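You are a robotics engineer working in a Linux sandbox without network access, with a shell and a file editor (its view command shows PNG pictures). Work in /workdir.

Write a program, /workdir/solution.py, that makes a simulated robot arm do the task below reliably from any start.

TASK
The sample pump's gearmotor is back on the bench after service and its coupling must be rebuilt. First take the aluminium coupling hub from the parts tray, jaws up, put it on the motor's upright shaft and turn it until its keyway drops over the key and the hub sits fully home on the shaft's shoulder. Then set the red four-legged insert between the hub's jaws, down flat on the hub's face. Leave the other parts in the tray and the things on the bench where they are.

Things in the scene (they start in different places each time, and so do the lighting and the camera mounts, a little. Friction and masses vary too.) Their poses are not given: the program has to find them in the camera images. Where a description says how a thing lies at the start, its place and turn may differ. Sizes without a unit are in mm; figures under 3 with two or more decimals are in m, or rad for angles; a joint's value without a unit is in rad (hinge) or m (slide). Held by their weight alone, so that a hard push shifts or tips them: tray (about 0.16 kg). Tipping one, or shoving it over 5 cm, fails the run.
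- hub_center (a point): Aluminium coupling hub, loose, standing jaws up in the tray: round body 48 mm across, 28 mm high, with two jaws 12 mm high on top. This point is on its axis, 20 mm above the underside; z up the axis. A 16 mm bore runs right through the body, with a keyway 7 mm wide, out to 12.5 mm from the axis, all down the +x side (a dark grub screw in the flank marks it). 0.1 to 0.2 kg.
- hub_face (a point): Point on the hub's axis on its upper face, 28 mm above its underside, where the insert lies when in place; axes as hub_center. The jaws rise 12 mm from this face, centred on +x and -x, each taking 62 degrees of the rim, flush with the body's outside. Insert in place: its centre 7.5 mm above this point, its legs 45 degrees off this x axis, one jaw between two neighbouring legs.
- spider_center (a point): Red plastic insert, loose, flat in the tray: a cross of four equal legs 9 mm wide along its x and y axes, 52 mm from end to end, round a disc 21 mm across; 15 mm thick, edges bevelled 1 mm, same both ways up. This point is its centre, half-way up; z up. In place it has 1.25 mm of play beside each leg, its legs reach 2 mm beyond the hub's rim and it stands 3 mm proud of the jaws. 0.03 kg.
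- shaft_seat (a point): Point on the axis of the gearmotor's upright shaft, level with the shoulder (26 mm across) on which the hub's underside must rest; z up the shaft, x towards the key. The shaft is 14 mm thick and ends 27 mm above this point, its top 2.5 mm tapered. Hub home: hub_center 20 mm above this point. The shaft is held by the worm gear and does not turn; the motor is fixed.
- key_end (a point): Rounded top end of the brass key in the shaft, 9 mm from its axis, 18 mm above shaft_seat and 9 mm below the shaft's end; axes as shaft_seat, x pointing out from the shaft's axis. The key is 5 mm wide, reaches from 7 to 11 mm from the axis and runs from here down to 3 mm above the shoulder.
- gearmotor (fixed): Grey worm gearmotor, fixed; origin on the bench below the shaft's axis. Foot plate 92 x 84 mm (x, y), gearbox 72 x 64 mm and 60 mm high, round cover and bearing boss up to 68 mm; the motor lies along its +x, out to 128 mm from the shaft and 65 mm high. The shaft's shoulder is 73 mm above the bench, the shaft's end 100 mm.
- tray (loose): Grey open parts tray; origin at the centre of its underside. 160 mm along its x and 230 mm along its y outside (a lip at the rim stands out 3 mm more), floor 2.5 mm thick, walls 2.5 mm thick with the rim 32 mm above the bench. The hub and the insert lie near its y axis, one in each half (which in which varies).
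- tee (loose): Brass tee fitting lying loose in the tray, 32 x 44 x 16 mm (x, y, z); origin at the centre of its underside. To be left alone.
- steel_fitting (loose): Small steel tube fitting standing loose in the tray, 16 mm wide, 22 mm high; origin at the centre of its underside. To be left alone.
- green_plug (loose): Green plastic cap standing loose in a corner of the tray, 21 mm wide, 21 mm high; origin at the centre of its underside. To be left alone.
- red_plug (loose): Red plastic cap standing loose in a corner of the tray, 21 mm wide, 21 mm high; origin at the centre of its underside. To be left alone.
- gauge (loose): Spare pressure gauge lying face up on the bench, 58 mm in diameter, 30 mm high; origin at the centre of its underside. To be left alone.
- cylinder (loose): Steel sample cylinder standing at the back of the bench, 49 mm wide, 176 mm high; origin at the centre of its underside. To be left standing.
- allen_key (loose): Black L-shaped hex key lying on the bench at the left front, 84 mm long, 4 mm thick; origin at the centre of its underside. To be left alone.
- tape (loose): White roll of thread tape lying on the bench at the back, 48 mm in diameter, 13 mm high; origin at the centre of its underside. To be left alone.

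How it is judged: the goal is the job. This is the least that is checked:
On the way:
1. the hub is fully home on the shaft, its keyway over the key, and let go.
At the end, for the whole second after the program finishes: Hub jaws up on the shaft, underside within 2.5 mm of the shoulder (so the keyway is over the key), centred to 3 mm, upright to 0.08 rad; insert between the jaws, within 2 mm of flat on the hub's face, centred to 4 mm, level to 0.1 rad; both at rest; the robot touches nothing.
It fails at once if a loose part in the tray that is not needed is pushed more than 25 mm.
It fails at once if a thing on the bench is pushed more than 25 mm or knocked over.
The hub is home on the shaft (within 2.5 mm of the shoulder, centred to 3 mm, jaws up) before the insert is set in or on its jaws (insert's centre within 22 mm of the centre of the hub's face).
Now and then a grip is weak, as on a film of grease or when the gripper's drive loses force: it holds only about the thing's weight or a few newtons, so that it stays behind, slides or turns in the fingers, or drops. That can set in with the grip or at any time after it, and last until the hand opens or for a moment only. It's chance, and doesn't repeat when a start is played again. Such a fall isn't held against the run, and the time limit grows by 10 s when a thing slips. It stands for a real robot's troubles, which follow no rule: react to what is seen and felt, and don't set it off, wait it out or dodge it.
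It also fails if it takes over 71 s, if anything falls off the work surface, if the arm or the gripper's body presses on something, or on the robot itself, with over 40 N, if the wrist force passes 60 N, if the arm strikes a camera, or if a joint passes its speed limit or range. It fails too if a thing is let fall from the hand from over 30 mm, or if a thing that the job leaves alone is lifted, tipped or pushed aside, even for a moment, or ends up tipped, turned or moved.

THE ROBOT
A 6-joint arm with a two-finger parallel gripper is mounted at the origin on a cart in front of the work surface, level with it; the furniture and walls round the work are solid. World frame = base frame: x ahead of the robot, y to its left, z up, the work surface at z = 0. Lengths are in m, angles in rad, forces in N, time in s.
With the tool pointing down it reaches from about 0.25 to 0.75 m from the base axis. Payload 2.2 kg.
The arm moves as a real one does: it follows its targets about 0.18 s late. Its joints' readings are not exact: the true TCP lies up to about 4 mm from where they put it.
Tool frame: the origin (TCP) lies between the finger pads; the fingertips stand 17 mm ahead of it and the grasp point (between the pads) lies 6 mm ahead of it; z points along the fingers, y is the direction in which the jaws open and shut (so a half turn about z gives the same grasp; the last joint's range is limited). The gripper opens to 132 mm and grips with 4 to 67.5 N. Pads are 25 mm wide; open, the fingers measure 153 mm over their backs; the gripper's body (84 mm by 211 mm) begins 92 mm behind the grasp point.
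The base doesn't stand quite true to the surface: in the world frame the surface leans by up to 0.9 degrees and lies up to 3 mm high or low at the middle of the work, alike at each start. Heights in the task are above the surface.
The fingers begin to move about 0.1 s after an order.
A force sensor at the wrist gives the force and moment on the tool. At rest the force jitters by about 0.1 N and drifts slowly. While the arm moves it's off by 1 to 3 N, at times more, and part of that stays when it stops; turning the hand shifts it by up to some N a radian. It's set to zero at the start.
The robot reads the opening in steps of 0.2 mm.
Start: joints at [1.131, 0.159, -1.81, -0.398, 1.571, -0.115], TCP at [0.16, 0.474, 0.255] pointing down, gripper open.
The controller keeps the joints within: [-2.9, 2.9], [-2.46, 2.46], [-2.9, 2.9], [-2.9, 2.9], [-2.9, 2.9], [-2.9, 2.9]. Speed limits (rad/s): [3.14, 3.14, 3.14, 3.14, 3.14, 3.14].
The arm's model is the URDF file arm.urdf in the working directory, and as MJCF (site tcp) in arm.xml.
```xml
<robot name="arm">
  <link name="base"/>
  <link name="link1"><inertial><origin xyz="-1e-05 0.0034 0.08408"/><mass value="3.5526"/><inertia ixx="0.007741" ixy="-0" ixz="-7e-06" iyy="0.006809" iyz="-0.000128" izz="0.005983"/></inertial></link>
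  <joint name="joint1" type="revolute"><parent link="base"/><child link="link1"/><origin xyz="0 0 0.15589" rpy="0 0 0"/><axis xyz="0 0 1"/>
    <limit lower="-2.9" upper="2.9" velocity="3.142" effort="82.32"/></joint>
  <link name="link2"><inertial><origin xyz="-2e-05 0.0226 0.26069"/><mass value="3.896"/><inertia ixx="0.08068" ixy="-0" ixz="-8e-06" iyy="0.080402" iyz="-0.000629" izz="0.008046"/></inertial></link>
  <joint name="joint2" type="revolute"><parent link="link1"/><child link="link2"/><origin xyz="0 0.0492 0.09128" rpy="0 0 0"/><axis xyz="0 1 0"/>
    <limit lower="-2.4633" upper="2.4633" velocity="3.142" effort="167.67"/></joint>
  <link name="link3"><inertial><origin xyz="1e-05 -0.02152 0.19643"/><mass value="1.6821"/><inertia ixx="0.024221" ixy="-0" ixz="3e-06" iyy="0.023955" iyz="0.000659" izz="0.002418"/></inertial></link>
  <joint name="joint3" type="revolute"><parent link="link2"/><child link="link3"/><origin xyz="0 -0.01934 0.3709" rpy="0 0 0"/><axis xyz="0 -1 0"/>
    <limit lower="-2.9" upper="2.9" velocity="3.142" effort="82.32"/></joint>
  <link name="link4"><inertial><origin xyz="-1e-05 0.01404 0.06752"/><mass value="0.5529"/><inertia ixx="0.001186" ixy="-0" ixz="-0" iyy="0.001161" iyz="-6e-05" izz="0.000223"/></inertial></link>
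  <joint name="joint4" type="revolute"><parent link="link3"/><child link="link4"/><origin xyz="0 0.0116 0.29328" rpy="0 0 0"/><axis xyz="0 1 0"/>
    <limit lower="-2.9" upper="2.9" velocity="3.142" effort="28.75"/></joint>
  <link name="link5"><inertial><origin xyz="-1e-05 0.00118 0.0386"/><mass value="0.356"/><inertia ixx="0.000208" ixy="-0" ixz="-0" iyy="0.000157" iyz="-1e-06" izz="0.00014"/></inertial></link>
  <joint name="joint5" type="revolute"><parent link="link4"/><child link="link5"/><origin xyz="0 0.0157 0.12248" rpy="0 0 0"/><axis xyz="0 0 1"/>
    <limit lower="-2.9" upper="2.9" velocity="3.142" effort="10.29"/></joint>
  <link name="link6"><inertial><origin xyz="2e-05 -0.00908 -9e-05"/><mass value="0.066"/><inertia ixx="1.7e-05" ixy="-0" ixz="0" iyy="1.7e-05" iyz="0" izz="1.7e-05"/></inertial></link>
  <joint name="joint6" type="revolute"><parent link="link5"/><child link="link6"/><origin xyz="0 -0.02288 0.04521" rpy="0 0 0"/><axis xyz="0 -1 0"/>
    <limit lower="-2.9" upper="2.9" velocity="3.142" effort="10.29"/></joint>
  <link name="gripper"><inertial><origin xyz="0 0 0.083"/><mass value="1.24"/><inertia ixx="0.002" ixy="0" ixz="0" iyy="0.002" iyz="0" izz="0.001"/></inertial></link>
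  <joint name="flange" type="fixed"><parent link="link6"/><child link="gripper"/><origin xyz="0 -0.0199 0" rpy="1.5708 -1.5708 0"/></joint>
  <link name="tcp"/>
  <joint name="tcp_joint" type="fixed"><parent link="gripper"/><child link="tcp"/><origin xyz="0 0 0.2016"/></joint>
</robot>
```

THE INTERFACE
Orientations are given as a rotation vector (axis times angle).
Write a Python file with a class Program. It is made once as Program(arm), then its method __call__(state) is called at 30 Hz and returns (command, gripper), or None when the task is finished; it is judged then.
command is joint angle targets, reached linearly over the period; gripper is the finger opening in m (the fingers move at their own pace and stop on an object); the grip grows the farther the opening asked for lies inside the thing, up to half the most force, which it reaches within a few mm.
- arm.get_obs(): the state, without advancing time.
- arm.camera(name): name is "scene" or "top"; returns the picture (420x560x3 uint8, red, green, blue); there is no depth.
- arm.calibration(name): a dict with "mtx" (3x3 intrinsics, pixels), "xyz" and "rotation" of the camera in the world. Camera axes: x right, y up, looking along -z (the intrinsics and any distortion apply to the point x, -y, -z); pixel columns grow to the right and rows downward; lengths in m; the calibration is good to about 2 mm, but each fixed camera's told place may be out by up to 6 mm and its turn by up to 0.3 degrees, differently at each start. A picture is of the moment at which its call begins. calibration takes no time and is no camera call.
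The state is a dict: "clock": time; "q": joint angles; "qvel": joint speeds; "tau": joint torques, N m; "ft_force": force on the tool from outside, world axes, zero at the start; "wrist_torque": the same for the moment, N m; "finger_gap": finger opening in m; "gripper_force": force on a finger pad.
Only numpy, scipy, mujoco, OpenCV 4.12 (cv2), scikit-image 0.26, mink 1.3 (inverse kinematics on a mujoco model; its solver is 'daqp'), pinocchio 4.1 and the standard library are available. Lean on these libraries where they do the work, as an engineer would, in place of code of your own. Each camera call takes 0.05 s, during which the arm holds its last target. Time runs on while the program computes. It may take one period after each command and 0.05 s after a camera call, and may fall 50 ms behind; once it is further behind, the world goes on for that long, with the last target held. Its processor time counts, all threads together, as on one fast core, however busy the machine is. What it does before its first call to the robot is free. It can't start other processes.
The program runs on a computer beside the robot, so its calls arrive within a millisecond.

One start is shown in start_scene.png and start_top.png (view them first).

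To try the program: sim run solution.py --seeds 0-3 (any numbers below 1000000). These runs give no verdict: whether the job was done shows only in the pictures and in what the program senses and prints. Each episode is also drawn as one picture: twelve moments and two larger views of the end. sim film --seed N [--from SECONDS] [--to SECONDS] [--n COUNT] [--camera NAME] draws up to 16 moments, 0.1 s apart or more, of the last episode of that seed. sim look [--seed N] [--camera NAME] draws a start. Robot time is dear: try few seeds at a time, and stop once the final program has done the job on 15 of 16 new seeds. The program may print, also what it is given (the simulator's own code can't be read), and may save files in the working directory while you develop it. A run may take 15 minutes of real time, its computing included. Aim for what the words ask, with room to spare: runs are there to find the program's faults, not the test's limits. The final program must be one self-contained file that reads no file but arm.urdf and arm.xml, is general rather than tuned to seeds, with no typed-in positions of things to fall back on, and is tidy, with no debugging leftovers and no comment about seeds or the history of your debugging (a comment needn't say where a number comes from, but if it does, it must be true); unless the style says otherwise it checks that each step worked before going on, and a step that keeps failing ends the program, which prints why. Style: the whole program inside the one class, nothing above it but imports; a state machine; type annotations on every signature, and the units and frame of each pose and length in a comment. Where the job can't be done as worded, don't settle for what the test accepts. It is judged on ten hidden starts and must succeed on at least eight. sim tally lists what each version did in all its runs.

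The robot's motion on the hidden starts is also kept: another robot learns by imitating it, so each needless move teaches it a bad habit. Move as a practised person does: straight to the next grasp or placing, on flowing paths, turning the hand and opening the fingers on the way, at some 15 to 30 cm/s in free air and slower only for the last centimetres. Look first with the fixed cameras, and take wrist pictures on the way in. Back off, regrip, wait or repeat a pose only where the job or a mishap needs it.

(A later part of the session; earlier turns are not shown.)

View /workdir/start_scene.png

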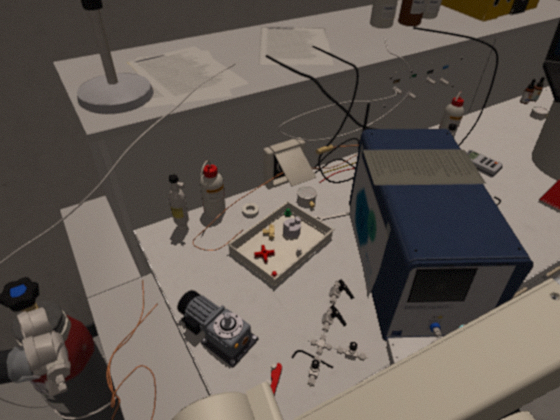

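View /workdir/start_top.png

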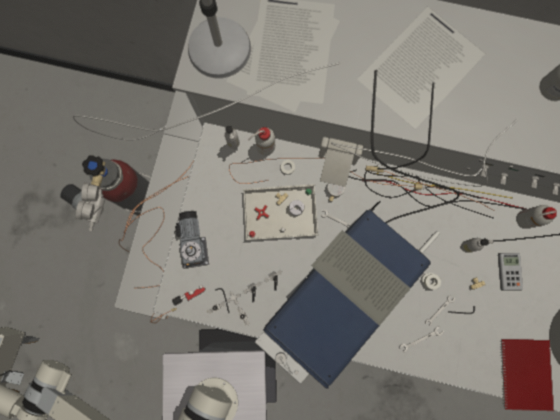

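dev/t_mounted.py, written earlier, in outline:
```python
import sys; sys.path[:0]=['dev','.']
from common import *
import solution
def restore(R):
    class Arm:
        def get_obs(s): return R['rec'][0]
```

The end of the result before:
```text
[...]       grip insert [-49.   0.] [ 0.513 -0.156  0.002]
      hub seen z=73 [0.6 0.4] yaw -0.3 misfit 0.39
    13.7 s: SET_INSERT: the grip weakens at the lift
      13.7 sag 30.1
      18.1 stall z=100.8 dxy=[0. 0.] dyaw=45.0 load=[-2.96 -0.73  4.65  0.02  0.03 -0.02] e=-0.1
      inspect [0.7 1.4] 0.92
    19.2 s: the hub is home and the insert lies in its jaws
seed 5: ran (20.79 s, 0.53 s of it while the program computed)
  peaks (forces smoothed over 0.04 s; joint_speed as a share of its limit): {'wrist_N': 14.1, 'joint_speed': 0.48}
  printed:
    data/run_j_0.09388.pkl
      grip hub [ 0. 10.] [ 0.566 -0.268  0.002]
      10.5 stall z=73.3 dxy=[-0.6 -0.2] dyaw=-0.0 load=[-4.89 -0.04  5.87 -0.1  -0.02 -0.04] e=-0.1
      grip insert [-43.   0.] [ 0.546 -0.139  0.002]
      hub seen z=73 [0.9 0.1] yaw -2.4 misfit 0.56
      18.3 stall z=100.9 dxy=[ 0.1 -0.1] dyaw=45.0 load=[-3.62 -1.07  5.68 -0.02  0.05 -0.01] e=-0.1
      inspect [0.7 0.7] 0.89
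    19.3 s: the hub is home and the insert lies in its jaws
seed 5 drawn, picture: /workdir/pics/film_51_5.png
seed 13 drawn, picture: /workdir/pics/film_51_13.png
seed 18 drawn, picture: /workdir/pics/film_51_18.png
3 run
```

```bash
cd /workdir && OMP_NUM_THREADS=1 python - <<'EOF'
import sys; sys.path[:0]=['dev','.']
from t_mounted import *
for f in ('data/run_j_0.09379.pkl','data/run_h_0.09379.pkl'):
  R=pickle.load(open(f,'rb')); sh=R['lm'][0]; print(R['lm'][:,:2].ravel()*1e3,R['corr'].ravel()*1e3)
  P=restore(R); print([ (P._project(P._view(0),s[3])-s[1]).round(2) for s in R['sight'] if s[4]<0])
  for l in R['rec'][::3]:
    if 8.0<l['clock']<10.3: print('%.2f'%l['clock'],(l['part'][:3]-sh[:3])*1e3,np.degrees(l['hand'][3]).round(),(l['target']-l['hand'])[:3]*1e3,l['ft_force']-l['tare'][:3],l['wrist_torque']-l['tare'][3:])
EOF
```

```text
[ 448.51   86.8   610.36 -218.09  589.07  -95.96] [ 1.25 -0.18  0.33  1.52  1.3  -2.1  -0.56 -1.56 -0.19 -2.8   1.34 -1.01]
[array([-0.1 ,  0.02]), array([-0.16, -0.5 ]), array([0.01, 0.06]), array([0.02, 0.63])]
8.08 [ -0.06  -0.1  107.66] 72.0 [ 0.06  0.1  -5.13] [0.11 0.19 0.05] [ 0.01 -0.01  0.  ]
8.18 [  0.09  -0.06 105.12] 72.0 [-0.08  0.06 -4.06] [ 0.17  0.44 -0.04] [ 0.   -0.01 -0.  ]
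8.28 [  0.06  -0.03 103.01] 72.0 [-0.06  0.03 -3.44] [0.1  0.17 0.04] [-0.    0.    0.01]
8.38 [  0.07  -0.02 101.31] 72.0 [-0.07  0.02 -3.24] [ 0.04 -0.16 -0.2 ] [ 0. -0.  0.]
8.48 [ 0.08 -0.   99.76] 72.0 [-0.08  0.   -4.19] [ 0.15 -0.19 -0.09] [-0.    0.01 -0.  ]
8.58 [ 0.15  0.01 98.05] 72.0 [-0.15 -0.01 -4.4 ] [-0.03 -0.03  0.63] [ 0.    0.01 -0.  ]
8.68 [ 0.23 -0.2  95.96] 72.0 [-0.32  0.02 -1.11] [-1.38 -3.63  0.59] [-0.92  0.21 -0.01]
8.78 [-0.34 -0.27 94.46] 72.0 [ 0.21 -0.35 -1.04] [-0.24 -4.59  0.6 ] [-1.07  0.1   0.02]
8.88 [-0.23 -0.28 94.22] 72.0 [ 0.06 -0.84 -2.24] [-0.35 -5.08  0.63] [-1.13  0.18  0.03]
8.98 [-0.15 -0.3  93.39] 72.0 [-0.07 -1.39 -2.81] [-0.32 -5.32  0.8 ] [-1.2   0.14  0.02]
9.08 [-0.28 -0.32 92.07] 72.0 [ 0.   -1.93 -2.89] [-0.29 -5.58  1.13] [-1.21  0.1   0.03]
9.18 [-0.39 -0.34 90.69] 72.0 [ 0.11 -2.45 -3.84] [-0.05 -4.99  0.62] [-1.21  0.05  0.02]
9.28 [-0.38 -0.4  89.18] 72.0 [ 0.09 -2.57 -5.06] [ 0.11 -3.71  1.53] [-0.92  0.05 -0.01]
9.38 [-0.4  -0.85 86.89] 72.0 [ 0.13 -2.22 -5.54] [ 0.08 -1.97  0.25] [-0.4   0.   -0.01]
9.48 [-0.63 -1.08 84.05] 72.0 [ 0.35 -1.99 -5.64] [-0.12  0.48  0.52] [ 0.    0.03 -0.01]
9.58 [-0.53 -1.63 81.27] 72.0 [ 0.26 -1.44 -5.3 ] [ 0.05 -0.3   0.16] [-0.01 -0.   -0.  ]
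9.68 [-0.47 -2.1  78.47] 72.0 [ 0.2  -0.98 -3.96] [0.05 0.21 0.07] [-0.    0.   -0.01]
9.78 [-0.49 -2.41 76.22] 72.0 [ 0.21 -0.66 -3.03] [-0.52  0.52 -0.08] [-0.01  0.01 -0.02]
9.88 [-0.33 -2.52 74.65] 72.0 [ 0.05 -0.56 -2.42] [-0.05  0.58  0.4 ] [ 0.15 -0.02 -0.01]
9.98 [-0.27 -2.52 73.42] 72.0 [-0.   -0.55 -2.12] [0.13 0.88 0.4 ] [ 0.2 -0.   0. ]
10.08 [ 0.36 -2.39 73.  ] 72.0 [-0.82 -0.58 -1.26] [-4.29  2.31  9.53] [0.54 1.02 0.01]
10.18 [ 0.55 -2.31 72.97] 72.0 [-0.02 -0.01  0.01] [-7.49  3.51 14.79] [0.84 1.85 0.03]
10.28 [ 0.54 -2.77 72.82] 72.0 [-0.02  0.45  0.99] [0.36 0.32 2.4 ] [ 0.04 -0.07 -0.01]
[ 448.68   86.21  610.72 -218.36  589.32  -96.31] [ 1.64 -1.29 -0.23  1.4   1.55 -1.08 -0.42 -1.67 -0.8  -3.04  1.16 -0.32]
[array([-0.11, -0.46]), array([-0.05,  0.21]), array([0.02, 0.61])]
8.06 [  0.02  -0.15 111.43] 72.0 [-0.02  0.15 -6.43] [ 0.55 -0.27 -1.94] [-0.02  0.01  0.01]
8.16 [ -0.06  -0.11 107.65] 72.0 [ 0.06  0.11 -5.11] [-0.08  0.39  0.26] [ 0.01 -0.01 -0.  ]
8.26 [  0.09  -0.06 105.12] 72.0 [-0.09  0.06 -4.05] [-0.09  0.07  0.28] [-0.  0. -0.]
8.36 [  0.06  -0.04 103.01] 72.0 [-0.06  0.04 -3.43] [ 0.03 -0.07 -0.14] [-0.    0.    0.01]
8.46 [  0.07  -0.02 101.32] 72.0 [-0.07  0.02 -3.24] [-0.06  0.16 -0.01] [ 0.  0. -0.]
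8.56 [ 0.08 -0.   99.77] 72.0 [-0.08  0.   -4.12] [0.07 0.11 0.42] [-0.01  0.02  0.  ]
8.66 [ 0.15  0.01 98.07] 72.0 [-0.15 -0.01 -4.37] [-0.38  0.43  0.41] [ 0.01 -0.   -0.02]
8.76 [ 0.04 -0.   95.82] 72.0 [-0.04  0.   -3.58] [0.05 0.18 0.34] [-0.    0.01  0.  ]
8.86 [-0.06 -0.   93.87] 72.0 [ 0.06  0.   -3.12] [ 0.36 -0.04  0.01] [0.01 0.01 0.01]
8.96 [-0.   -0.   92.32] 72.0 [ 0.    0.   -3.07] [ 0.09 -0.22  0.04] [-0.   -0.    0.01]
9.06 [ 0.02 -0.   90.84] 72.0 [-0.02  0.   -4.03] [ 0.12 -0.15  0.05] [ 0.   -0.01  0.  ]
9.16 [ 0.11  0.01 89.19] 72.0 [-0.11 -0.01 -5.28] [ 0.52 -0.24  0.34] [-0.   -0.    0.02]
9.26 [ 0.12  0.01 86.81] 72.0 [-0.12 -0.01 -5.79] [0.31 0.19 0.69] [-0.01  0.02 -0.  ]
9.36 [ 0.02  0.   83.96] 72.0 [-0.02 -0.   -5.8 ] [-0.28 -0.14  0.49] [-0.01  0.   -0.  ]
9.46 [-0.01 -0.   81.08] 72.0 [ 0.01  0.   -5.41] [-0.42 -0.05  0.21] [-0.01  0.01 -0.  ]
9.56 [-0.05 -0.01 78.24] 72.0 [ 0.05  0.01 -4.02] [ 0.11 -0.18  0.38] [-0. -0.  0.]
9.66 [-0.12 -0.02 75.96] 72.0 [ 0.12  0.02 -3.18] [0.17 0.2  0.67] [-0.01  0.02 -0.01]
9.76 [-0.03 -0.01 74.34] 72.0 [ 0.03  0.01 -3.02] [-0.52  0.12  0.57] [-0.    0.   -0.01]
9.86 [ 0.15  0.04 73.01] 72.0 [-0.19 -0.03 -1.25] [-2.22  0.31  6.06] [-0.    0.38 -0.01]
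9.96 [ 0.71  0.07 72.91] 72.0 [-0.01 -0.   -0.  ] [-14.98  -1.96  25.87] [-0.38  3.65  0.02]
10.06 [ 0.49  0.01 72.55] 72.0 [0.21 0.05 0.36] [-1.38 -0.79  0.11] [-0.09  0.1  -0.01]
10.16 [ 0.6   0.06 72.6 ] 72.0 [0.11 0.   4.49] [0.06 0.06 1.95] [-0.   -0.02 -0.01]
10.26 [-0.78 -0.02 71.73] 72.0 [ 1.49  0.08 15.45] [0.38 0.02 2.12] [ 0.   -0.05 -0.  ]
```

```bash
cd /workdir && sed -n 1,205p solution.py
```

```bash
cd /workdir && sed -n 585,985p solution.py
```

```text
from __future__ import annotations

import enum
import functools
import itertools
from collections import Counter, deque
from collections.abc import Callable, Generator, Sequence
from typing import Any, NamedTuple

import cv2
import mink
import mujoco
import numpy as np
from scipy.optimize import least_squares
from scipy.spatial.transform import Rotation


class Program:
    """Rebuilds the gearmotor's coupling: the hub onto the keyed shaft, then the insert into its jaws.

    The parts are found by fitting drawn models of them to both fixed cameras' pictures. On the way
    to the tray the scene camera also sights the fingers, which ties the cameras to the arm. The
    last millimetres of each fit are made by feel.

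    Frames and units. Unless a comment says otherwise, lengths are in m, angles in rad, forces in N,
    moments in N m and times in s, all in the bench frame: the world frame tilted so that the work
    surface is z = 0. A pose is (x, y, z, yaw) in that frame; a height is a z. A part's pose is that
    of the centre of its underside. The hand's frame has its origin between the fingertips, x along
    the tool's x and z towards the wrist. The hand's pose leaves out its lean: a tilt about its y,
    towards its +x, which keeps the pads upright and takes the wrist away from the gas analyser.
    Shapes (lists of Slab) are in mm in their own frame.
    """

    class State(enum.Enum):
        SURVEY = enum.auto()
        TAKE_HUB = enum.auto()
        MOUNT_HUB = enum.auto()
        TAKE_INSERT = enum.auto()
        SET_INSERT = enum.auto()
        INSPECT = enum.auto()
        LOOK_AGAIN = enum.auto()
        DONE = enum.auto()

    class Turned(enum.Enum):
        """What came of turning a part under light pressure."""
        DROPPED = enum.auto()  # it sank into place
        HELD = enum.auto()  # it would not turn, so it is engaged already
        FREE = enum.auto()  # it turned all the way and stayed up

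    class Failure(Exception):
        """The job can't go on."""

    class Mishap(Exception):
        """A step went wrong in a way that a fresh look may mend."""

    class Part(NamedTuple):
        name: str
        width: float  # m, across the grip
        grip_height: float  # m, of the fingertips above its underside
        symmetry: float  # rad, the least turn about its axis that leaves it the same

    class Slab(NamedTuple):
        bottom: float  # mm, shape's frame
        top: float  # mm, shape's frame
        rings: list[np.ndarray]  # outlines, mm, shape's frame; anticlockwise, holes clockwise
        material: int = 0  # slabs of one material share their colours

    class View(NamedTuple):
        image: np.ndarray  # RGB, float
        matrix: np.ndarray  # 3 x 4, bench frame (m) to pixels
        eye: np.ndarray  # camera's centre, m, bench frame

    class Match(NamedTuple):
        pose: np.ndarray  # m and rad, bench frame
        misfit: float  # robust, mean over the pixels compared
        box: tuple[int, int, int, int]  # left, top, width, height, pixels
        mask: np.ndarray  # the pixels of the box that were compared
        seen: np.ndarray  # their colours in the picture
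        drawn: np.ndarray  # their colours in the model
        covariance: np.ndarray  # of the fitted axes, m and rad

    class Sighting(NamedTuple):
        camera: int
        pixel: np.ndarray
        weight: np.ndarray  # 2 x 2, turns an error in pixels into standard deviations
        point: np.ndarray  # m, bench frame; x and y count only where there is no landmark
        landmark: int = -1  # row of self.landmarks that holds the point's unknown x and y

    SCENE, TOP = 0, 1
    CAMERAS = ("scene", "top")
    PERIOD = 1 / 30  # s
    PIXEL_NOISE = 0.15  # pixels, standard deviation of a good sighting
    CAMERA_DOUBT = 0.004  # m and rad, standard deviation of a camera's told pose about the arm's

    # The work surface as the arm's joint readings put it, measured by touch; world frame.
    BENCH_TILT = (0.0085, 0.0105, 0.0)  # rotation vector, rad
    BENCH_ORIGIN = (0.0, 0.0, 0.0056)  # m

    WORK_CENTRE = np.array([0.5, 0, 0, 0])  # m, bench frame; wide searches centre on the arm's reach

    # Heights, m, bench frame.
    TRAY_FLOOR = 0.0025
    SHOULDER = 0.073
    KEY_END = 0.091
    SHAFT_END = 0.100
    HUB_FACE = SHOULDER + 0.028
    JAW_TOP = HUB_FACE + 0.012
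    ANALYSER_TOP = 0.268

    HUB = Part("hub", 0.048, 0.008, 2 * np.pi)
    INSERT = Part("insert", 0.052, 0.003, np.pi / 2)

    # The hand, m, along the tool's z axis.
    TIP_AHEAD_OF_TCP = 0.017
    BODY_ABOVE_TIPS = 0.103
    SENSOR_ABOVE_TIPS = 0.2186
    WRIST_ABOVE_TIPS = 0.2614

    FINGER_PLAY = 0.006  # m, beside each open finger
    ENOUGH_ROOM = 0.012  # m, between the arm and what it has to miss
    LEANS = np.radians([0, 5, -5, 10, -10, 15, -15, 20, -20, 25, -25])  # in the order tried
    SQUEEZE = 0.012  # m, how far inside a part the opening is asked for
    SPEED = 0.28  # m/s
    APPROACH_SPEED = 0.06  # m/s
    PRESS_SPEED = 0.015  # m/s
    ACCELERATION = 0.6  # m/s^2
    TURN_RATE = 1.8  # rad/s
    WRIST_RANGE = 2.7  # rad, the last joint is kept within this
    FIRM_GRIP = 31.0  # N on a pad; a sound grip reads 33.7
    TOUCH_FORCE = 3.5  # N
    PRESS_FORCE = 10.0  # N
    KNOCK_FORCE = 10.0  # N
    HOLDING_MOMENT = 0.35  # N m
    HUB_MISFIT = 0.85  # above this a fit of the hub on the shaft is not believed
    MAX_MISHAPS = 6  # in any one state

    def __init__(self, arm: Any) -> None:
        cv2.setNumThreads(1)
        self.arm = arm
        model = mujoco.MjModel.from_xml_path("arm.xml")
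        self.commanded = mink.Configuration(model)
        self.measured = mink.Configuration(model)
        self.reach_task = mink.FrameTask("tcp", "site", position_cost=1.0, orientation_cost=0.5)
        self.bench = Rotation.from_rotvec(self.BENCH_TILT).as_matrix()  # bench axes in the world
        self.shapes = self._make_shapes()
        self.handlers = {
            self.State.SURVEY: self._survey,
            self.State.TAKE_HUB: self._take_hub,
            self.State.MOUNT_HUB: self._mount_hub,
            self.State.TAKE_INSERT: self._take_insert,
            self.State.SET_INSERT: self._set_insert,
            self.State.INSPECT: self._inspect,
            self.State.LOOK_AGAIN: self._look_again,
        }
        self.state = self.State.SURVEY
        self.steps = self._run()
        self.mishaps = Counter()

        self.obs = arm.get_obs()
        self.commanded.update(self.obs["q"])
        self.hand = self._hand_pose(self.obs["q"])  # measured pose; m and rad, bench frame
        self.target = self.hand.copy()  # commanded pose of the hand, likewise
        self.lookout = self.hand.copy()  # a pose of the hand that leaves both cameras' view free, likewise
        self.lean = 0.0  # commanded, rad
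        self.opening = self.obs["finger_gap"]  # commanded, m
        self.loads = deque(maxlen=12)  # latest wrist forces and moments, bench axes
        self.tare = np.zeros(6)  # the same, just before a press
        self.touching = False
        self.landing = np.zeros(4)  # the held part's pose when it last hung free; m and rad, bench frame
        self.holding: Program.Part | None = None
        self.may_have_slid = False  # the grip has been weak since the fingers closed
        self.held = np.zeros(4)  # the held part's pose; m and rad, hand's frame without the lean

        self.calibrations = [arm.calibration(name) for name in self.CAMERAS]
        self.corrections = np.zeros((2, 6))  # each camera's shift (m) and rotation vector (rad), bench axes
        self.pictures: list[np.ndarray] = []  # the latest with the arm at the lookout
        self.first_picture = np.zeros(0)  # the scene camera's, with the shaft bare
        self.sightings: list[Program.Sighting] = []
        self.landmarks = np.zeros((0, 4))  # poses, refined with the cameras; m and rad, bench frame
        self.rows: dict[str, int] = {}  # each part's current row of self.landmarks
        self.first_hub_row = 0
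        self.obstacles: list[tuple[int, np.ndarray, float]] = []  # camera, outline (pixels), height (m)
        self.tray = np.zeros(4)  # pose; m and rad, bench frame
        self.mounted = np.array([0, 0, self.SHOULDER, 0])  # the hub's pose once it is on the shaft, likewise
        self.hub_is_home = False

    def __call__(self, state: dict[str, Any]) -> tuple[np.ndarray, float] | None:
        """One control period: gives the joint targets (rad) and the opening (m), or None at the end."""
        self.obs = state
        self.hand = self._hand_pose(state["q"])
        self.loads.append(np.r_[state["ft_force"] @ self.bench, state["wrist_torque"] @ self.bench])
        self.may_have_slid |= not self._firm()
        try:
            next(self.steps)
        except StopIteration:
            return None
        return self._joints(self.target, self.lean), self.opening

    # ---------------------------------------------------------------- state machine

    def _run(self) -> Generator[None, None, None]:
        """Runs each state's handler, which yields once a period and returns the next state."""
        try:
            while self.state is not self.State.DONE:
                try:
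```

```text
    def _load_on_part(self) -> np.ndarray:
        """The force, and its moment about the centre of the held part's underside; bench axes, smoothed."""
        load = np.mean(list(self.loads)[-6:], axis=0) - self.tare
        sensor = self.hand[:3] + self.SENSOR_ABOVE_TIPS * self._up(self.hand[3], self.lean)
        return np.r_[load[:3], load[3:] - np.cross(self._part_pose(self.hand)[:3] - sensor, load[:3])]

    def _contact_point(self) -> np.ndarray:
        """Where the held part rests on something: x and y from its axis, m, bench axes."""
        load = self._load_on_part()
        return np.array([-load[4], load[3]]) / load[2]

    # ---------------------------------------------------------------- motion

    def _travel(self, goal: Callable[[], np.ndarray], height: float, lean: float | None = None,
                end_speed: float = 0.0, gently: bool = True, guarded: bool = True) -> Generator[None, None, None]:
        """Moves the hand up, across at `height` or more and down to the pose `goal()` (m, bench frame).

        The goal may shift a little on the way. The hand takes up `lean` (rad), if given, as it turns,
        and arrives at `end_speed` (m/s). `gently` slows the last 45 mm: only then does the servo work
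        off the error that friction leaves. `guarded` stops the hand at a knock.
        """
        planned = goal()
        path = self._path(np.r_[self.target, self.lean], np.r_[planned, self.lean if lean is None else lean], height)
        steps = np.maximum(np.linalg.norm(np.diff(path[:, :3], axis=0), axis=1),
                           np.abs(np.diff(path[:, 3:], axis=0)) @ [1, 3] * self.SPEED / self.TURN_RATE)
        done = np.cumsum(steps) - steps / 2
        left = steps.sum() - done
        limits = [np.full_like(done, self.SPEED ** 2), 2 * self.ACCELERATION * done,
                  end_speed ** 2 + 2 * self.ACCELERATION * left]  # on the speed squared
        if gently:
            braking = 2 * self.ACCELERATION * np.maximum(left - 0.045, 0)
            limits.append(np.minimum(end_speed ** 2 + 0.3 * left, self.APPROACH_SPEED ** 2) + braking)
        times = np.r_[0, np.cumsum(steps / np.sqrt(np.min(limits, axis=0) + 1e-9))]
        elapsed, clock, shift = 0.0, self.obs["clock"], np.zeros(4)
        while elapsed < times[-1]:
            self._check_held()
            force, before = self.loads[-1][:3], self.loads[0][:3]
            if guarded and np.linalg.norm(force - before) > self.KNOCK_FORCE and force @ force > before @ before:
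                self.target = self.hand.copy()
                raise self.Mishap("the hand ran into something")
            elapsed += np.clip(self.obs["clock"] - clock, self.PERIOD, 0.1)
            clock = self.obs["clock"]
            shift += 0.3 * (goal() - planned - shift)
            *pose, self.lean = (np.interp(elapsed, times, axis) for axis in path.T)
            self.target = pose + shift
            yield

    @staticmethod
    def _path(start: np.ndarray, goal: np.ndarray, height: float) -> np.ndarray:
        """Poses, each with a lean, along a rounded arch from `start` to `goal`; m and rad, bench frame.

        The arch reaches `height` (m). The hand turns while it moves across.
        """
        span = np.linalg.norm(goal[:2] - start[:2])
        u = np.linspace(0, 1, 30)[:, None]
        if span < 0.01:
            return start + u * (goal - start)
        corners = [start[:3], np.r_[goal[:2], height], goal[:3]]
        if start[2] < height:
            corners.insert(1, np.r_[start[:2], height])
        points = [start[:3]]
        for before, corner, after in zip(corners, corners[1:], corners[2:]):
            entry, leave = (corner + (end - corner) * min(0.07 / np.linalg.norm(end - corner), 0.5)
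                            for end in (before, after))
            points += [*(points[-1] + u[1:] * (entry - points[-1])),
                       *((1 - u[1:]) ** 2 * entry + 2 * u[1:] * (1 - u[1:]) * corner + u[1:] ** 2 * leave)]
        points = np.array([*points, *(points[-1] + u[1:] * (goal[:3] - points[-1]))])
        across = np.linalg.norm(points[:, :2] - start[:2], axis=1) / span
        return np.c_[points, start[3:] + np.outer(across ** 2 * (3 - 2 * across), goal[3:] - start[3:])]

    def _settle(self, tolerance: float, at_least: float = 0.0) -> Generator[None, None, None]:
        """Waits `at_least` (s), then briefly more until the hand is within `tolerance` (m) of its target."""
        start = self.obs["clock"]
        while (waited := self.obs["clock"] - start) < at_least or \
                waited < at_least + 0.7 and np.linalg.norm(self.hand[:3] - self.target[:3]) > tolerance:
            yield

    def _joints(self, pose: np.ndarray, lean: float) -> np.ndarray:
        """Joint angles that put the hand at `pose` (m, bench frame) with `lean` (rad)."""
        axes = self.bench @ Rotation.from_euler("xyz", [np.pi, lean, pose[3]]).as_matrix()
        tcp = self.bench @ pose[:3] + self.BENCH_ORIGIN - self.TIP_AHEAD_OF_TCP * axes[:, 2]
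        self.reach_task.set_target(mink.SE3.from_rotation_and_translation(mink.SO3.from_matrix(axes), tcp))
        for _ in range(3):
            step = mink.solve_ik(self.commanded, [self.reach_task], 1.0, "daqp", damping=1e-9)
            self.commanded.integrate_inplace(step, 1.0)
        return self.commanded.q.copy()

    def _hand_frame(self, joints: np.ndarray) -> np.ndarray:
        """The hand's frame in the bench frame at these joint angles; 4 x 4, m."""
        self.measured.update(joints)
        tool = self.measured.get_transform_frame_to_world("tcp", "site").as_matrix()
        frame = np.eye(4)
        frame[:3, :3] = self.bench.T @ tool[:3, :3] * [1, -1, -1]
        frame[:3, 3] = (tool[:3, 3] + self.TIP_AHEAD_OF_TCP * tool[:3, 2] - self.BENCH_ORIGIN) @ self.bench
        return frame

    def _hand_pose(self, joints: np.ndarray) -> np.ndarray:
        """The hand's pose (m, bench frame) at these joint angles; its yaw runs on past a half turn."""
        frame, rough = self._hand_frame(joints), joints[0] - joints[5]
        return np.r_[frame[:3, 3], rough + self._wrap(np.arctan2(-frame[0, 1], frame[1, 1]) - rough)]

    @staticmethod
    def _wrist_angle(pose: np.ndarray) -> float:
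        """The last joint's angle with the hand at `pose` (m, bench frame), 57 mm beside the arm's plane."""
        return np.arctan2(pose[1], pose[0]) - np.arcsin(0.057 / np.hypot(*pose[:2])) - pose[3]

    def _part_pose(self, hand: np.ndarray) -> np.ndarray:
        """The held part's pose with the hand at the pose `hand`; m and rad, bench frame."""
        return hand + np.r_[self._turned(self.held[:2], hand[3]), self.held[2:]]

    def _hand_for(self, part: np.ndarray) -> np.ndarray:
        """The hand's pose with the held part at the pose `part`; m and rad, bench frame."""
        return part - np.r_[self._turned(self.held[:2], part[3] - self.held[3]), self.held[2:]]

    # ---------------------------------------------------------------- finding things

    def _take_pictures(self) -> None:
        self.pictures = [self.arm.camera(name).astype(np.float32) for name in self.CAMERAS]

    def _find_shaft(self) -> None:
        """Finds the gearmotor's shaft and the side that its key is on."""
        cover = [self.Slab(59, 60, [self._arc(33)], 3), *self.shapes["shaft"]]
        shades = [(0.6, 0), (-1, -1), (0.3, -0.3), (-0.1, -0.1)]
        pose, score = self._search(self._view(self.TOP), cover, self.WORK_CENTRE, 0.068, 0.4, [0], shades,
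                                   bonus=self._within_reach, cell=0.003, margin=0)
        if score < 0.4:
            raise self.Failure("the gearmotor is not to be seen")
        matches = []
        for camera in (self.SCENE, self.TOP):
            view = self._view(camera)
            near, _ = self._search(view, cover, pose, 0.068, 0.02, [0], shades, cell=0.0015, margin=0)
            matches.append(self._fit(view, self.shapes["shaft"], near, axes=(0, 1), margin=2))
        yaws = np.radians(np.arange(0, 360, 20))
        rough = yaws[self._key_evidence(self.TOP, matches[self.TOP], yaws).argmax()]
        yaws = rough + np.radians(np.arange(-21, 22, 3))
        evidence = sum(self._key_evidence(camera, match, yaws) for camera, match in enumerate(matches))
        if evidence.max() < 25:
            raise self.Failure("the shaft's key is not to be seen")
        seen = {camera: match.pose for camera, match in enumerate(matches)}
        self._add_landmark("shaft", np.r_[pose[:3], yaws[evidence.argmax()]], seen, 0.07)

    def _key_evidence(self, camera: int, shaft: Match, yaws: np.ndarray) -> np.ndarray:
        """For each yaw (rad), how well a brass key explains the colour that the plain shaft's fit left over."""
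        view = self._view(camera)
        left_over = shaft.seen - shaft.drawn * (shaft.seen.sum(1) / shaft.drawn.sum(1))[:, None]
        yellow = left_over[:, 0] - left_over[:, 2]
        yellow /= 1.48 * np.median(np.abs(yellow))
        key, stem = self.shapes["key"]
        evidence = []
        for yaw in yaws:
            behind = self._turned(view.eye[:2] - shaft.pose[:2], -yaw)[0] < 0
            layers = self._draw(view, [key, stem] if behind else [stem, key], np.r_[shaft.pose[:3], yaw], shaft.box)
            brass = layers[shaft.mask][:, :2] @ [1.0, 0.5]
            evidence.append(max(brass @ yellow, 0) ** 2 / (brass @ brass + 0.02))
        return np.array(evidence)

    def _find_insert(self) -> None:
        """Finds the insert in the top camera and measures it in both."""
        pose, score = self._search_insert(self._view(self.TOP), self.WORK_CENTRE + [0, 0, self.TRAY_FLOOR, 0], 0.4,
                                          bonus=self._within_reach)
        if score < 0.62:
            raise self.Failure("the insert is not to be seen")
        seen = {}
        for camera in (self.SCENE, self.TOP):
            view = self._view(camera)
            near, _ = self._search_insert(view, pose, 0.02, [pose[3]], cell=0.002)
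            seen[camera] = self._fit(view, self.shapes["insert"], near).pose
        self._add_landmark("insert", np.mean(list(seen.values()), axis=0), seen, 0.012)

    def _search_insert(self, view: View, around: np.ndarray, radius: float,
                       yaws: Sequence[float] = np.radians(range(0, 90, 15)), cell: float = 0.003,
                       bonus: Callable[[np.ndarray, float], np.ndarray] | None = None) -> tuple[np.ndarray, float]:
        """The insert's rough pose within `radius` of the pose `around` (m, bench frame), and its score."""
        return self._search(view, self.shapes["insert"], around, 0.015, radius, yaws, feature="red",
                            bonus=bonus, cell=cell, margin=round(0.01 / cell))

    def _find_insert_again(self) -> None:
        """Finds the insert, which may now lie at any height."""
        scene, top = self._view(self.SCENE), self._view(self.TOP)
        pose, score = self._search_insert(top, self.WORK_CENTRE + [0, 0, 0.04, 0], 0.4, bonus=self._within_reach)
        if score < 0.58:
            raise self.Failure("the insert is not to be seen lying flat")
        pose = self._fit(top, self.shapes["insert"], pose).pose
        face, ray = pose[:3] + [0, 0, 0.015], pose[:3] + [0, 0, 0.015] - top.eye
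        along_ray = [np.r_[(face + ray * (z - pose[2]) / ray[2])[:2], z, pose[3]] for z in np.arange(0, 0.125, 0.012)]
        near, _ = max((self._search_insert(scene, guess, 0.008, [pose[3]], cell=0.002) for guess in along_ray),
                      key=lambda found: found[1])
        other = self._fit(scene, self.shapes["insert"], near).pose
        crossing = np.linalg.lstsq(np.c_[ray, scene.eye - other[:3] - [0, 0, 0.015]], scene.eye - top.eye)[0]
        centre = top.eye + crossing[0] * ray - [0, 0, 0.015]
        if centre[2] < 0.005:
            centre[2] = self._floor_at(centre[:2])
        pose = np.r_[centre, (pose[3] + other[3]) / 2]
        self._add_landmark("insert", pose, {self.TOP: pose}, 0.015)

    def _floor_at(self, xy: np.ndarray) -> float:
        """The height of the tray's floor or of the bench, whichever is at `xy` (m, bench frame)."""
        return self.TRAY_FLOOR * (np.abs(self._turned(xy - self.tray[:2], -self.tray[3])) < (0.08, 0.115)).all()

    def _find_tray_and_hub(self) -> None:
        """Finds the tray round the insert, the hub in its other half and the parts to keep clear of."""
        scene, top = self._view(self.SCENE), self._view(self.TOP)
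        insert = self._where("insert")

        def apart(xy: np.ndarray, pose: np.ndarray, least: float, most: float = np.inf) -> np.ndarray:
            """Rules out all but a ring about `pose`; m, bench frame."""
            distance = np.linalg.norm(xy - pose[:2], axis=-1)
            return -9.0 * ((distance < least) | (distance > most))

        green, _ = self._search(top, self.shapes["plug"], insert, 0.02, 0.21, [0], feature="green", cell=0.003,
                                bonus=lambda xy, _: apart(xy, insert, 0.045, 0.21))
        red, _ = self._search(top, self.shapes["plug"], insert, 0.02, 0.21, [0], feature="red", cell=0.003, margin=4,
                              bonus=lambda xy, _: apart(xy, insert, 0.045, 0.21) + apart(xy, green, 0.1, 0.26))

        def layout(xy: np.ndarray, yaw: float) -> np.ndarray:
            """Favours trays with the plugs in corners and the insert near the y axis in one half."""
            *plugs, middle = (np.abs(self._turned(pose[:2] - xy, -yaw)) for pose in (green, red, insert))
            off_corner = sum(np.minimum(((plug - [0.062, 0.097]) ** 2).sum(-1) / 0.02 ** 2, 2) for plug in plugs)
            return -0.2 * off_corner - 9.0 * (np.abs(middle - [0, 0.06]) > 0.035).any(-1)

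        tray, _ = self._search(scene, self.shapes["tray"], insert * [1, 1, 0, 0], 0.016, 0.1,
                               np.radians(np.arange(-90, 90, 4)), [(0, -0.8), (0, 0)],
                               bonus=layout, cell=0.004, margin=1)
        self.tray = tray = self._fit(scene, self.shapes["tray"], tray, margin=2, patch=60, fine=2).pose
        floor = tray + [0, 0, self.TRAY_FLOOR, 0]

        def within(xy: np.ndarray, y: float, half_sizes: tuple[float, float]) -> np.ndarray:
            """Rules out all but a rectangle about (0, y); m, tray's frame."""
            return -9.0 * (np.abs(self._turned(xy - tray[:2], -tray[3]) - [0, y]) > half_sizes).any(-1)

        half = -np.copysign(0.06, self._turned(insert[:2] - tray[:2], -tray[3])[1])
        hub, score = self._search_hub(scene, floor, 0.11, lambda xy, _: within(xy, half, (0.035, 0.032)))
        if score < 0.45:
            raise self.Failure("the hub is not to be seen in the tray")
        self._add_landmark("hub", *self._fit_hub(hub), 0.025)
        self.first_hub_row = self.rows["hub"]

        def free(xy: np.ndarray, _: float) -> np.ndarray:
            """Rules out all but the tray's floor beside the hub and the insert; m, bench frame."""
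            return within(xy, 0, (0.068, 0.08)) + apart(xy, hub, 0.045) + apart(xy, insert, 0.04)

        tee, _ = self._search(scene, self.shapes["tee"], floor, 0.012, 0.11, np.radians(np.arange(0, 360, 20)),
                              feature="yellow", bonus=free, cell=0.003)
        fitting, _ = self._search(scene, self.shapes["fitting"], floor, 0.015, 0.11, [0], [(-0.2, -0.7)], margin=3,
                                  bonus=lambda xy, yaw: free(xy, yaw) + apart(xy, tee, 0.036))
        for name, pose in (("tray", tray), ("tee", tee), ("fitting", fitting), ("plug", green), ("plug", red)):
            self._add_obstacle(self.SCENE, scene, self.shapes[name][-1], pose)

    def _search_hub(self, view: View, around: np.ndarray, radius: float,
                    bonus: Callable[[np.ndarray, float], np.ndarray] | None = None) -> tuple[np.ndarray, float]:
        """The upright hub's rough pose within `radius` of the pose `around` (m, bench frame), and its score."""
        return self._search(view, self.shapes["hub"], around, 0.028, radius, np.arange(8) * np.pi / 8,
                            [(0, -0.7), (-0.7, -0.7)], bonus=bonus)

    def _fit_hub(self, rough: np.ndarray,
                 backdrop: np.ndarray | None = None) -> tuple[np.ndarray, dict[int, np.ndarray]]:
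        """The hub's pose (m, bench frame) with its keyway's side decided, and that pose as each camera sees it."""
        views, shape = [self._view(camera) for camera in (self.SCENE, self.TOP)], self.shapes["hub"]
        rough = self._fit(views[self.SCENE], shape, rough, backdrop=backdrop).pose
        sides = [[self._fit(view, shape, rough + [0, 0, 0, turn], margin=2, patch=6, around=rough, backdrop=behind)
                  for view, behind in zip(views, (backdrop, None))] for turn in (0, np.pi)]
        scene, top = min(sides, key=lambda matches: sum(match.misfit * len(match.seen) for match in matches))
        return 0.7 * scene.pose + 0.3 * top.pose, {self.SCENE: scene.pose, self.TOP: top.pose}

    def _hub_on_shaft(self, scene: View, yaws: Sequence[float]) -> tuple[np.ndarray, float]:
        """The hub's likeliest pose (m, bench frame) on the shaft, home or not, and its misfit."""
        axis, shape = self._where("shaft")[:2], self.shapes["hub"]
        guesses = [np.r_[axis, z, yaw] for z in (self.SHOULDER, self.KEY_END, self.SHAFT_END) for yaw in yaws]
        rough = min((self._fit(scene, shape, guess, axes=(), backdrop=self.first_picture) for guess in guesses),
                    key=lambda match: match.misfit)
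        match = self._fit(scene, shape, rough.pose, backdrop=self.first_picture)
        return match.pose, match.misfit

    def _accept_if_home(self, pose: np.ndarray, misfit: float) -> None:
        """Takes a seen pose (m, bench frame) as the mounted hub's, if the fit is good and shows it home."""
        offset = pose - self._where("shaft")
        if misfit < self.HUB_MISFIT and pose[2] == self.SHOULDER and np.hypot(*offset[:2]) < 0.003:
            change = np.r_[pose[:2] - self.mounted[:2], 0, self._wrap(2 * (pose[3] - self.mounted[3])) / 2]
            self.mounted += change * (0.65 if self.hub_is_home else 1.0)  # what was felt counts too
            self.hub_is_home = True

    def _check_hub(self) -> None:
        """Looks across at the hub before the insert is taken to it."""
        scene = self._view(self.SCENE, self.arm.camera("scene").astype(np.float32))
        self._accept_if_home(*self._hub_on_shaft(scene, [self.mounted[3]]))
        if not self.hub_is_home:
            raise self.Mishap("the hub was neither felt nor seen to go home")

    def _find_hub_again(self) -> None:
        """Finds the hub on the shaft, where it first stood, or where the picture has changed since."""
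        scene, shaft = self._view(self.SCENE), self._where("shaft")
        changes = np.abs(cv2.GaussianBlur(scene.image - self.first_picture, (0, 0), 1.0)).mean(-1) > 5
        changes = cv2.blur(changes.astype(np.float32), (13, 13))

        def changed(xy: np.ndarray, height: float) -> np.ndarray:
            """How much of the picture has changed round points at `xy` and `height`, from 0 to 1."""
            pixels = self._project(scene, np.dstack([xy, np.full(xy.shape[:2], height)])).astype(np.float32)
            return cv2.remap(changes, pixels, None, cv2.INTER_LINEAR)

        if changed(shaft[None, None, :2], self.SHAFT_END).item() > 0.6:
            pose, misfit = self._hub_on_shaft(scene, np.arange(8) * np.pi / 8)
            self._accept_if_home(pose, misfit)
            if self.hub_is_home:
                return
            if misfit < 2 * self.HUB_MISFIT:  # it hangs aslant on the key, so only its yaw is taken
                yaw = self._fit_hub(pose, self.first_picture)[0][3]
                self._add_landmark("hub", np.r_[shaft[:2], self.KEY_END, yaw], {}, 0.025)
                return
        places = [(self.landmarks[self.first_hub_row], 0.01, lambda xy, _: 0.1),
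                  (self.WORK_CENTRE, 0.4, lambda xy, _: 0.4 * changed(xy, 0.02) - 0.3)]
        pose, score = max((self._search_hub(scene, *place) for place in places), key=lambda found: found[1])
        if score < 0.55:
            raise self.Failure("the hub is not to be seen standing jaws up")
        pose[2] = self._floor_at(pose[:2])
        self._add_landmark("hub", *self._fit_hub(pose), 0.025)

    def _find_tall_things(self) -> None:
        """Outlines the gearmotor and the blue gas analyser, which the hand and the wrist have to miss."""
        top, body = self._view(self.TOP), self.shapes["motor"]
        motor, _ = self._search(top, body, self._where("shaft"), 0.06, 0.004, np.radians(np.arange(0, 360, 10)),
                                [(-1, -1)], cell=0.004, margin=3)
        self._add_obstacle(self.TOP, top, body[0], motor)
        white = np.percentile(self._plan_view(top, self.tray[:3], 30, 0.005).image, 70, axis=(0, 1))
        red, green, blue = np.moveaxis((cv2.GaussianBlur(top.image, (0, 0), 1.0) + 4) / white, -1, 0)
        patches = (blue > 1.15 * np.maximum(red, green)) & (red < 0.5)
        patches = cv2.morphologyEx(patches.astype(np.uint8), cv2.MORPH_OPEN, np.ones((15, 15), np.uint8))
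        if not patches.any():
            raise self.Failure("the gas analyser is not to be seen")
        corners = cv2.boxPoints(cv2.minAreaRect(cv2.findNonZero(patches)))
        self.obstacles.append((self.TOP, self._dotted(corners.astype(float)), self.ANALYSER_TOP))

    def _add_obstacle(self, camera: int, view: View, slab: Slab, pose: np.ndarray) -> None:
        """Keeps the top edge of a slab at `pose` (m, bench frame) in pixels, to follow the camera's corrections."""
        rim = self._placed(self._dotted(slab.rings[-1]), slab.top, pose)
        self.obstacles.append((camera, self._project(view, rim), rim[0, 2]))

    def _obstacle_points(self, wanted: Part) -> np.ndarray:
        """Points (m, bench frame) along the top edges of what the hand must miss when it takes `wanted`."""
        other = self._placed(self._arc(26), 15, self._where("insert")) if wanted is self.HUB \
            else self._placed(self._arc(24), 40, self.mounted)
        points = [other]
        for camera, pixels, height in self.obstacles:
            view = self._view(camera)
            rays = np.c_[pixels, np.ones(len(pixels))] @ np.linalg.inv(view.matrix[:, :3]).T
            points.append(view.eye + rays * (height - view.eye[2]) / rays[:, 2:])
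        return np.vstack(points)

    @staticmethod
    def _within_reach(xy: np.ndarray, _: float) -> np.ndarray:
        """A search bonus that rules out the places `xy` (m, bench frame) that the arm can't reach."""
        return -9.0 * (np.abs(np.linalg.norm(xy, axis=-1) - 0.5) > 0.28)

    # ---------------------------------------------------------------- tying the cameras to the arm

    def _where(self, part: str) -> np.ndarray:
        """The pose (m, bench frame) in which a part was last seen; the shaft's has the key's yaw and z = 0."""
        return self.landmarks[self.rows[part]].copy()

    def _add_landmark(self, part: str, pose: np.ndarray, seen: dict[int, np.ndarray], height: float) -> None:
        """Records a part at about `pose`, with its pose as each camera has `seen` it; m, bench frame.

        The features that the cameras go by lie `height` (m) up its axis.
        """
        self.rows[part] = row = len(self.landmarks)
        self.landmarks = np.vstack([self.landmarks, np.r_[pose[:3], self._wrap(pose[3])]])
        for camera, fitted in seen.items():
            point = fitted[:3] + [0, 0, height]
            pixel = self._project(self._view(camera), point)
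            self.sightings.append(self.Sighting(camera, pixel, np.eye(2) / self.PIXEL_NOISE, point, row))
        self._adjust()

    def _sight_fingers(self) -> None:
        """Finds the empty fingers in the scene camera, at a place known from the joints."""
        obs = self.arm.get_obs()
        scene = self._view(self.SCENE, self.arm.camera("scene").astype(np.float32))
        frame = self._hand_frame(obs["q"])
        view = self.View(scene.image, scene.matrix @ frame, (scene.eye - frame[:3, 3]) @ frame[:3, :3])  # hand's frame
        shape = self._fingers(1000 * obs["finger_gap"], np.copysign(1.0, view.eye[1]))
        fit = functools.partial(self._fit, view, shape, axes=(0, 1), outline=[slab._replace(top=45) for slab in shape],
                                hidden_by=self.shapes["gripper"], backdrop=self.pictures[self.SCENE])
        tied = any(sighting.landmark < 0 for sighting in self.sightings)  # until then they may be pixels off
        match = fit(np.zeros(4) if tied else fit(np.zeros(4), margin=7, patch=40, fine=2).pose, patch=14)
        if match.misfit < 1.2:
            pixel = self._project(view, match.pose[:3])
            slopes = (self._project(view, match.pose[:3] + 0.001 * np.eye(3)[:2]) - pixel).T / 0.001
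            # The fit's own covariance is far too hopeful: it takes the pixels' errors to be independent.
            covariance = self.PIXEL_NOISE ** 2 * np.eye(2) + 150 * slopes @ match.covariance @ slopes.T
            weight = np.linalg.inv(np.linalg.cholesky(covariance))
            self.sightings.append(self.Sighting(self.SCENE, pixel, weight, frame[:3, 3]))
            self._adjust()

    def _adjust(self) -> None:
        """Corrects both cameras' poses and the landmarks' places to agree with all the sightings."""
        cameras, pixels, weights, points, rows = (np.array(column) for column in zip(*self.sightings))

        def residuals(x: np.ndarray) -> np.ndarray:
            points[rows >= 0, :2] = x[12:].reshape(-1, 2)[rows[rows >= 0]]
            errors = np.zeros_like(pixels)
            for camera, correction in enumerate(x[:12].reshape(2, 6)):
                mine = cameras == camera
                errors[mine] = self._project(self._view(camera, correction=correction), points[mine]) - pixels[mine]
```

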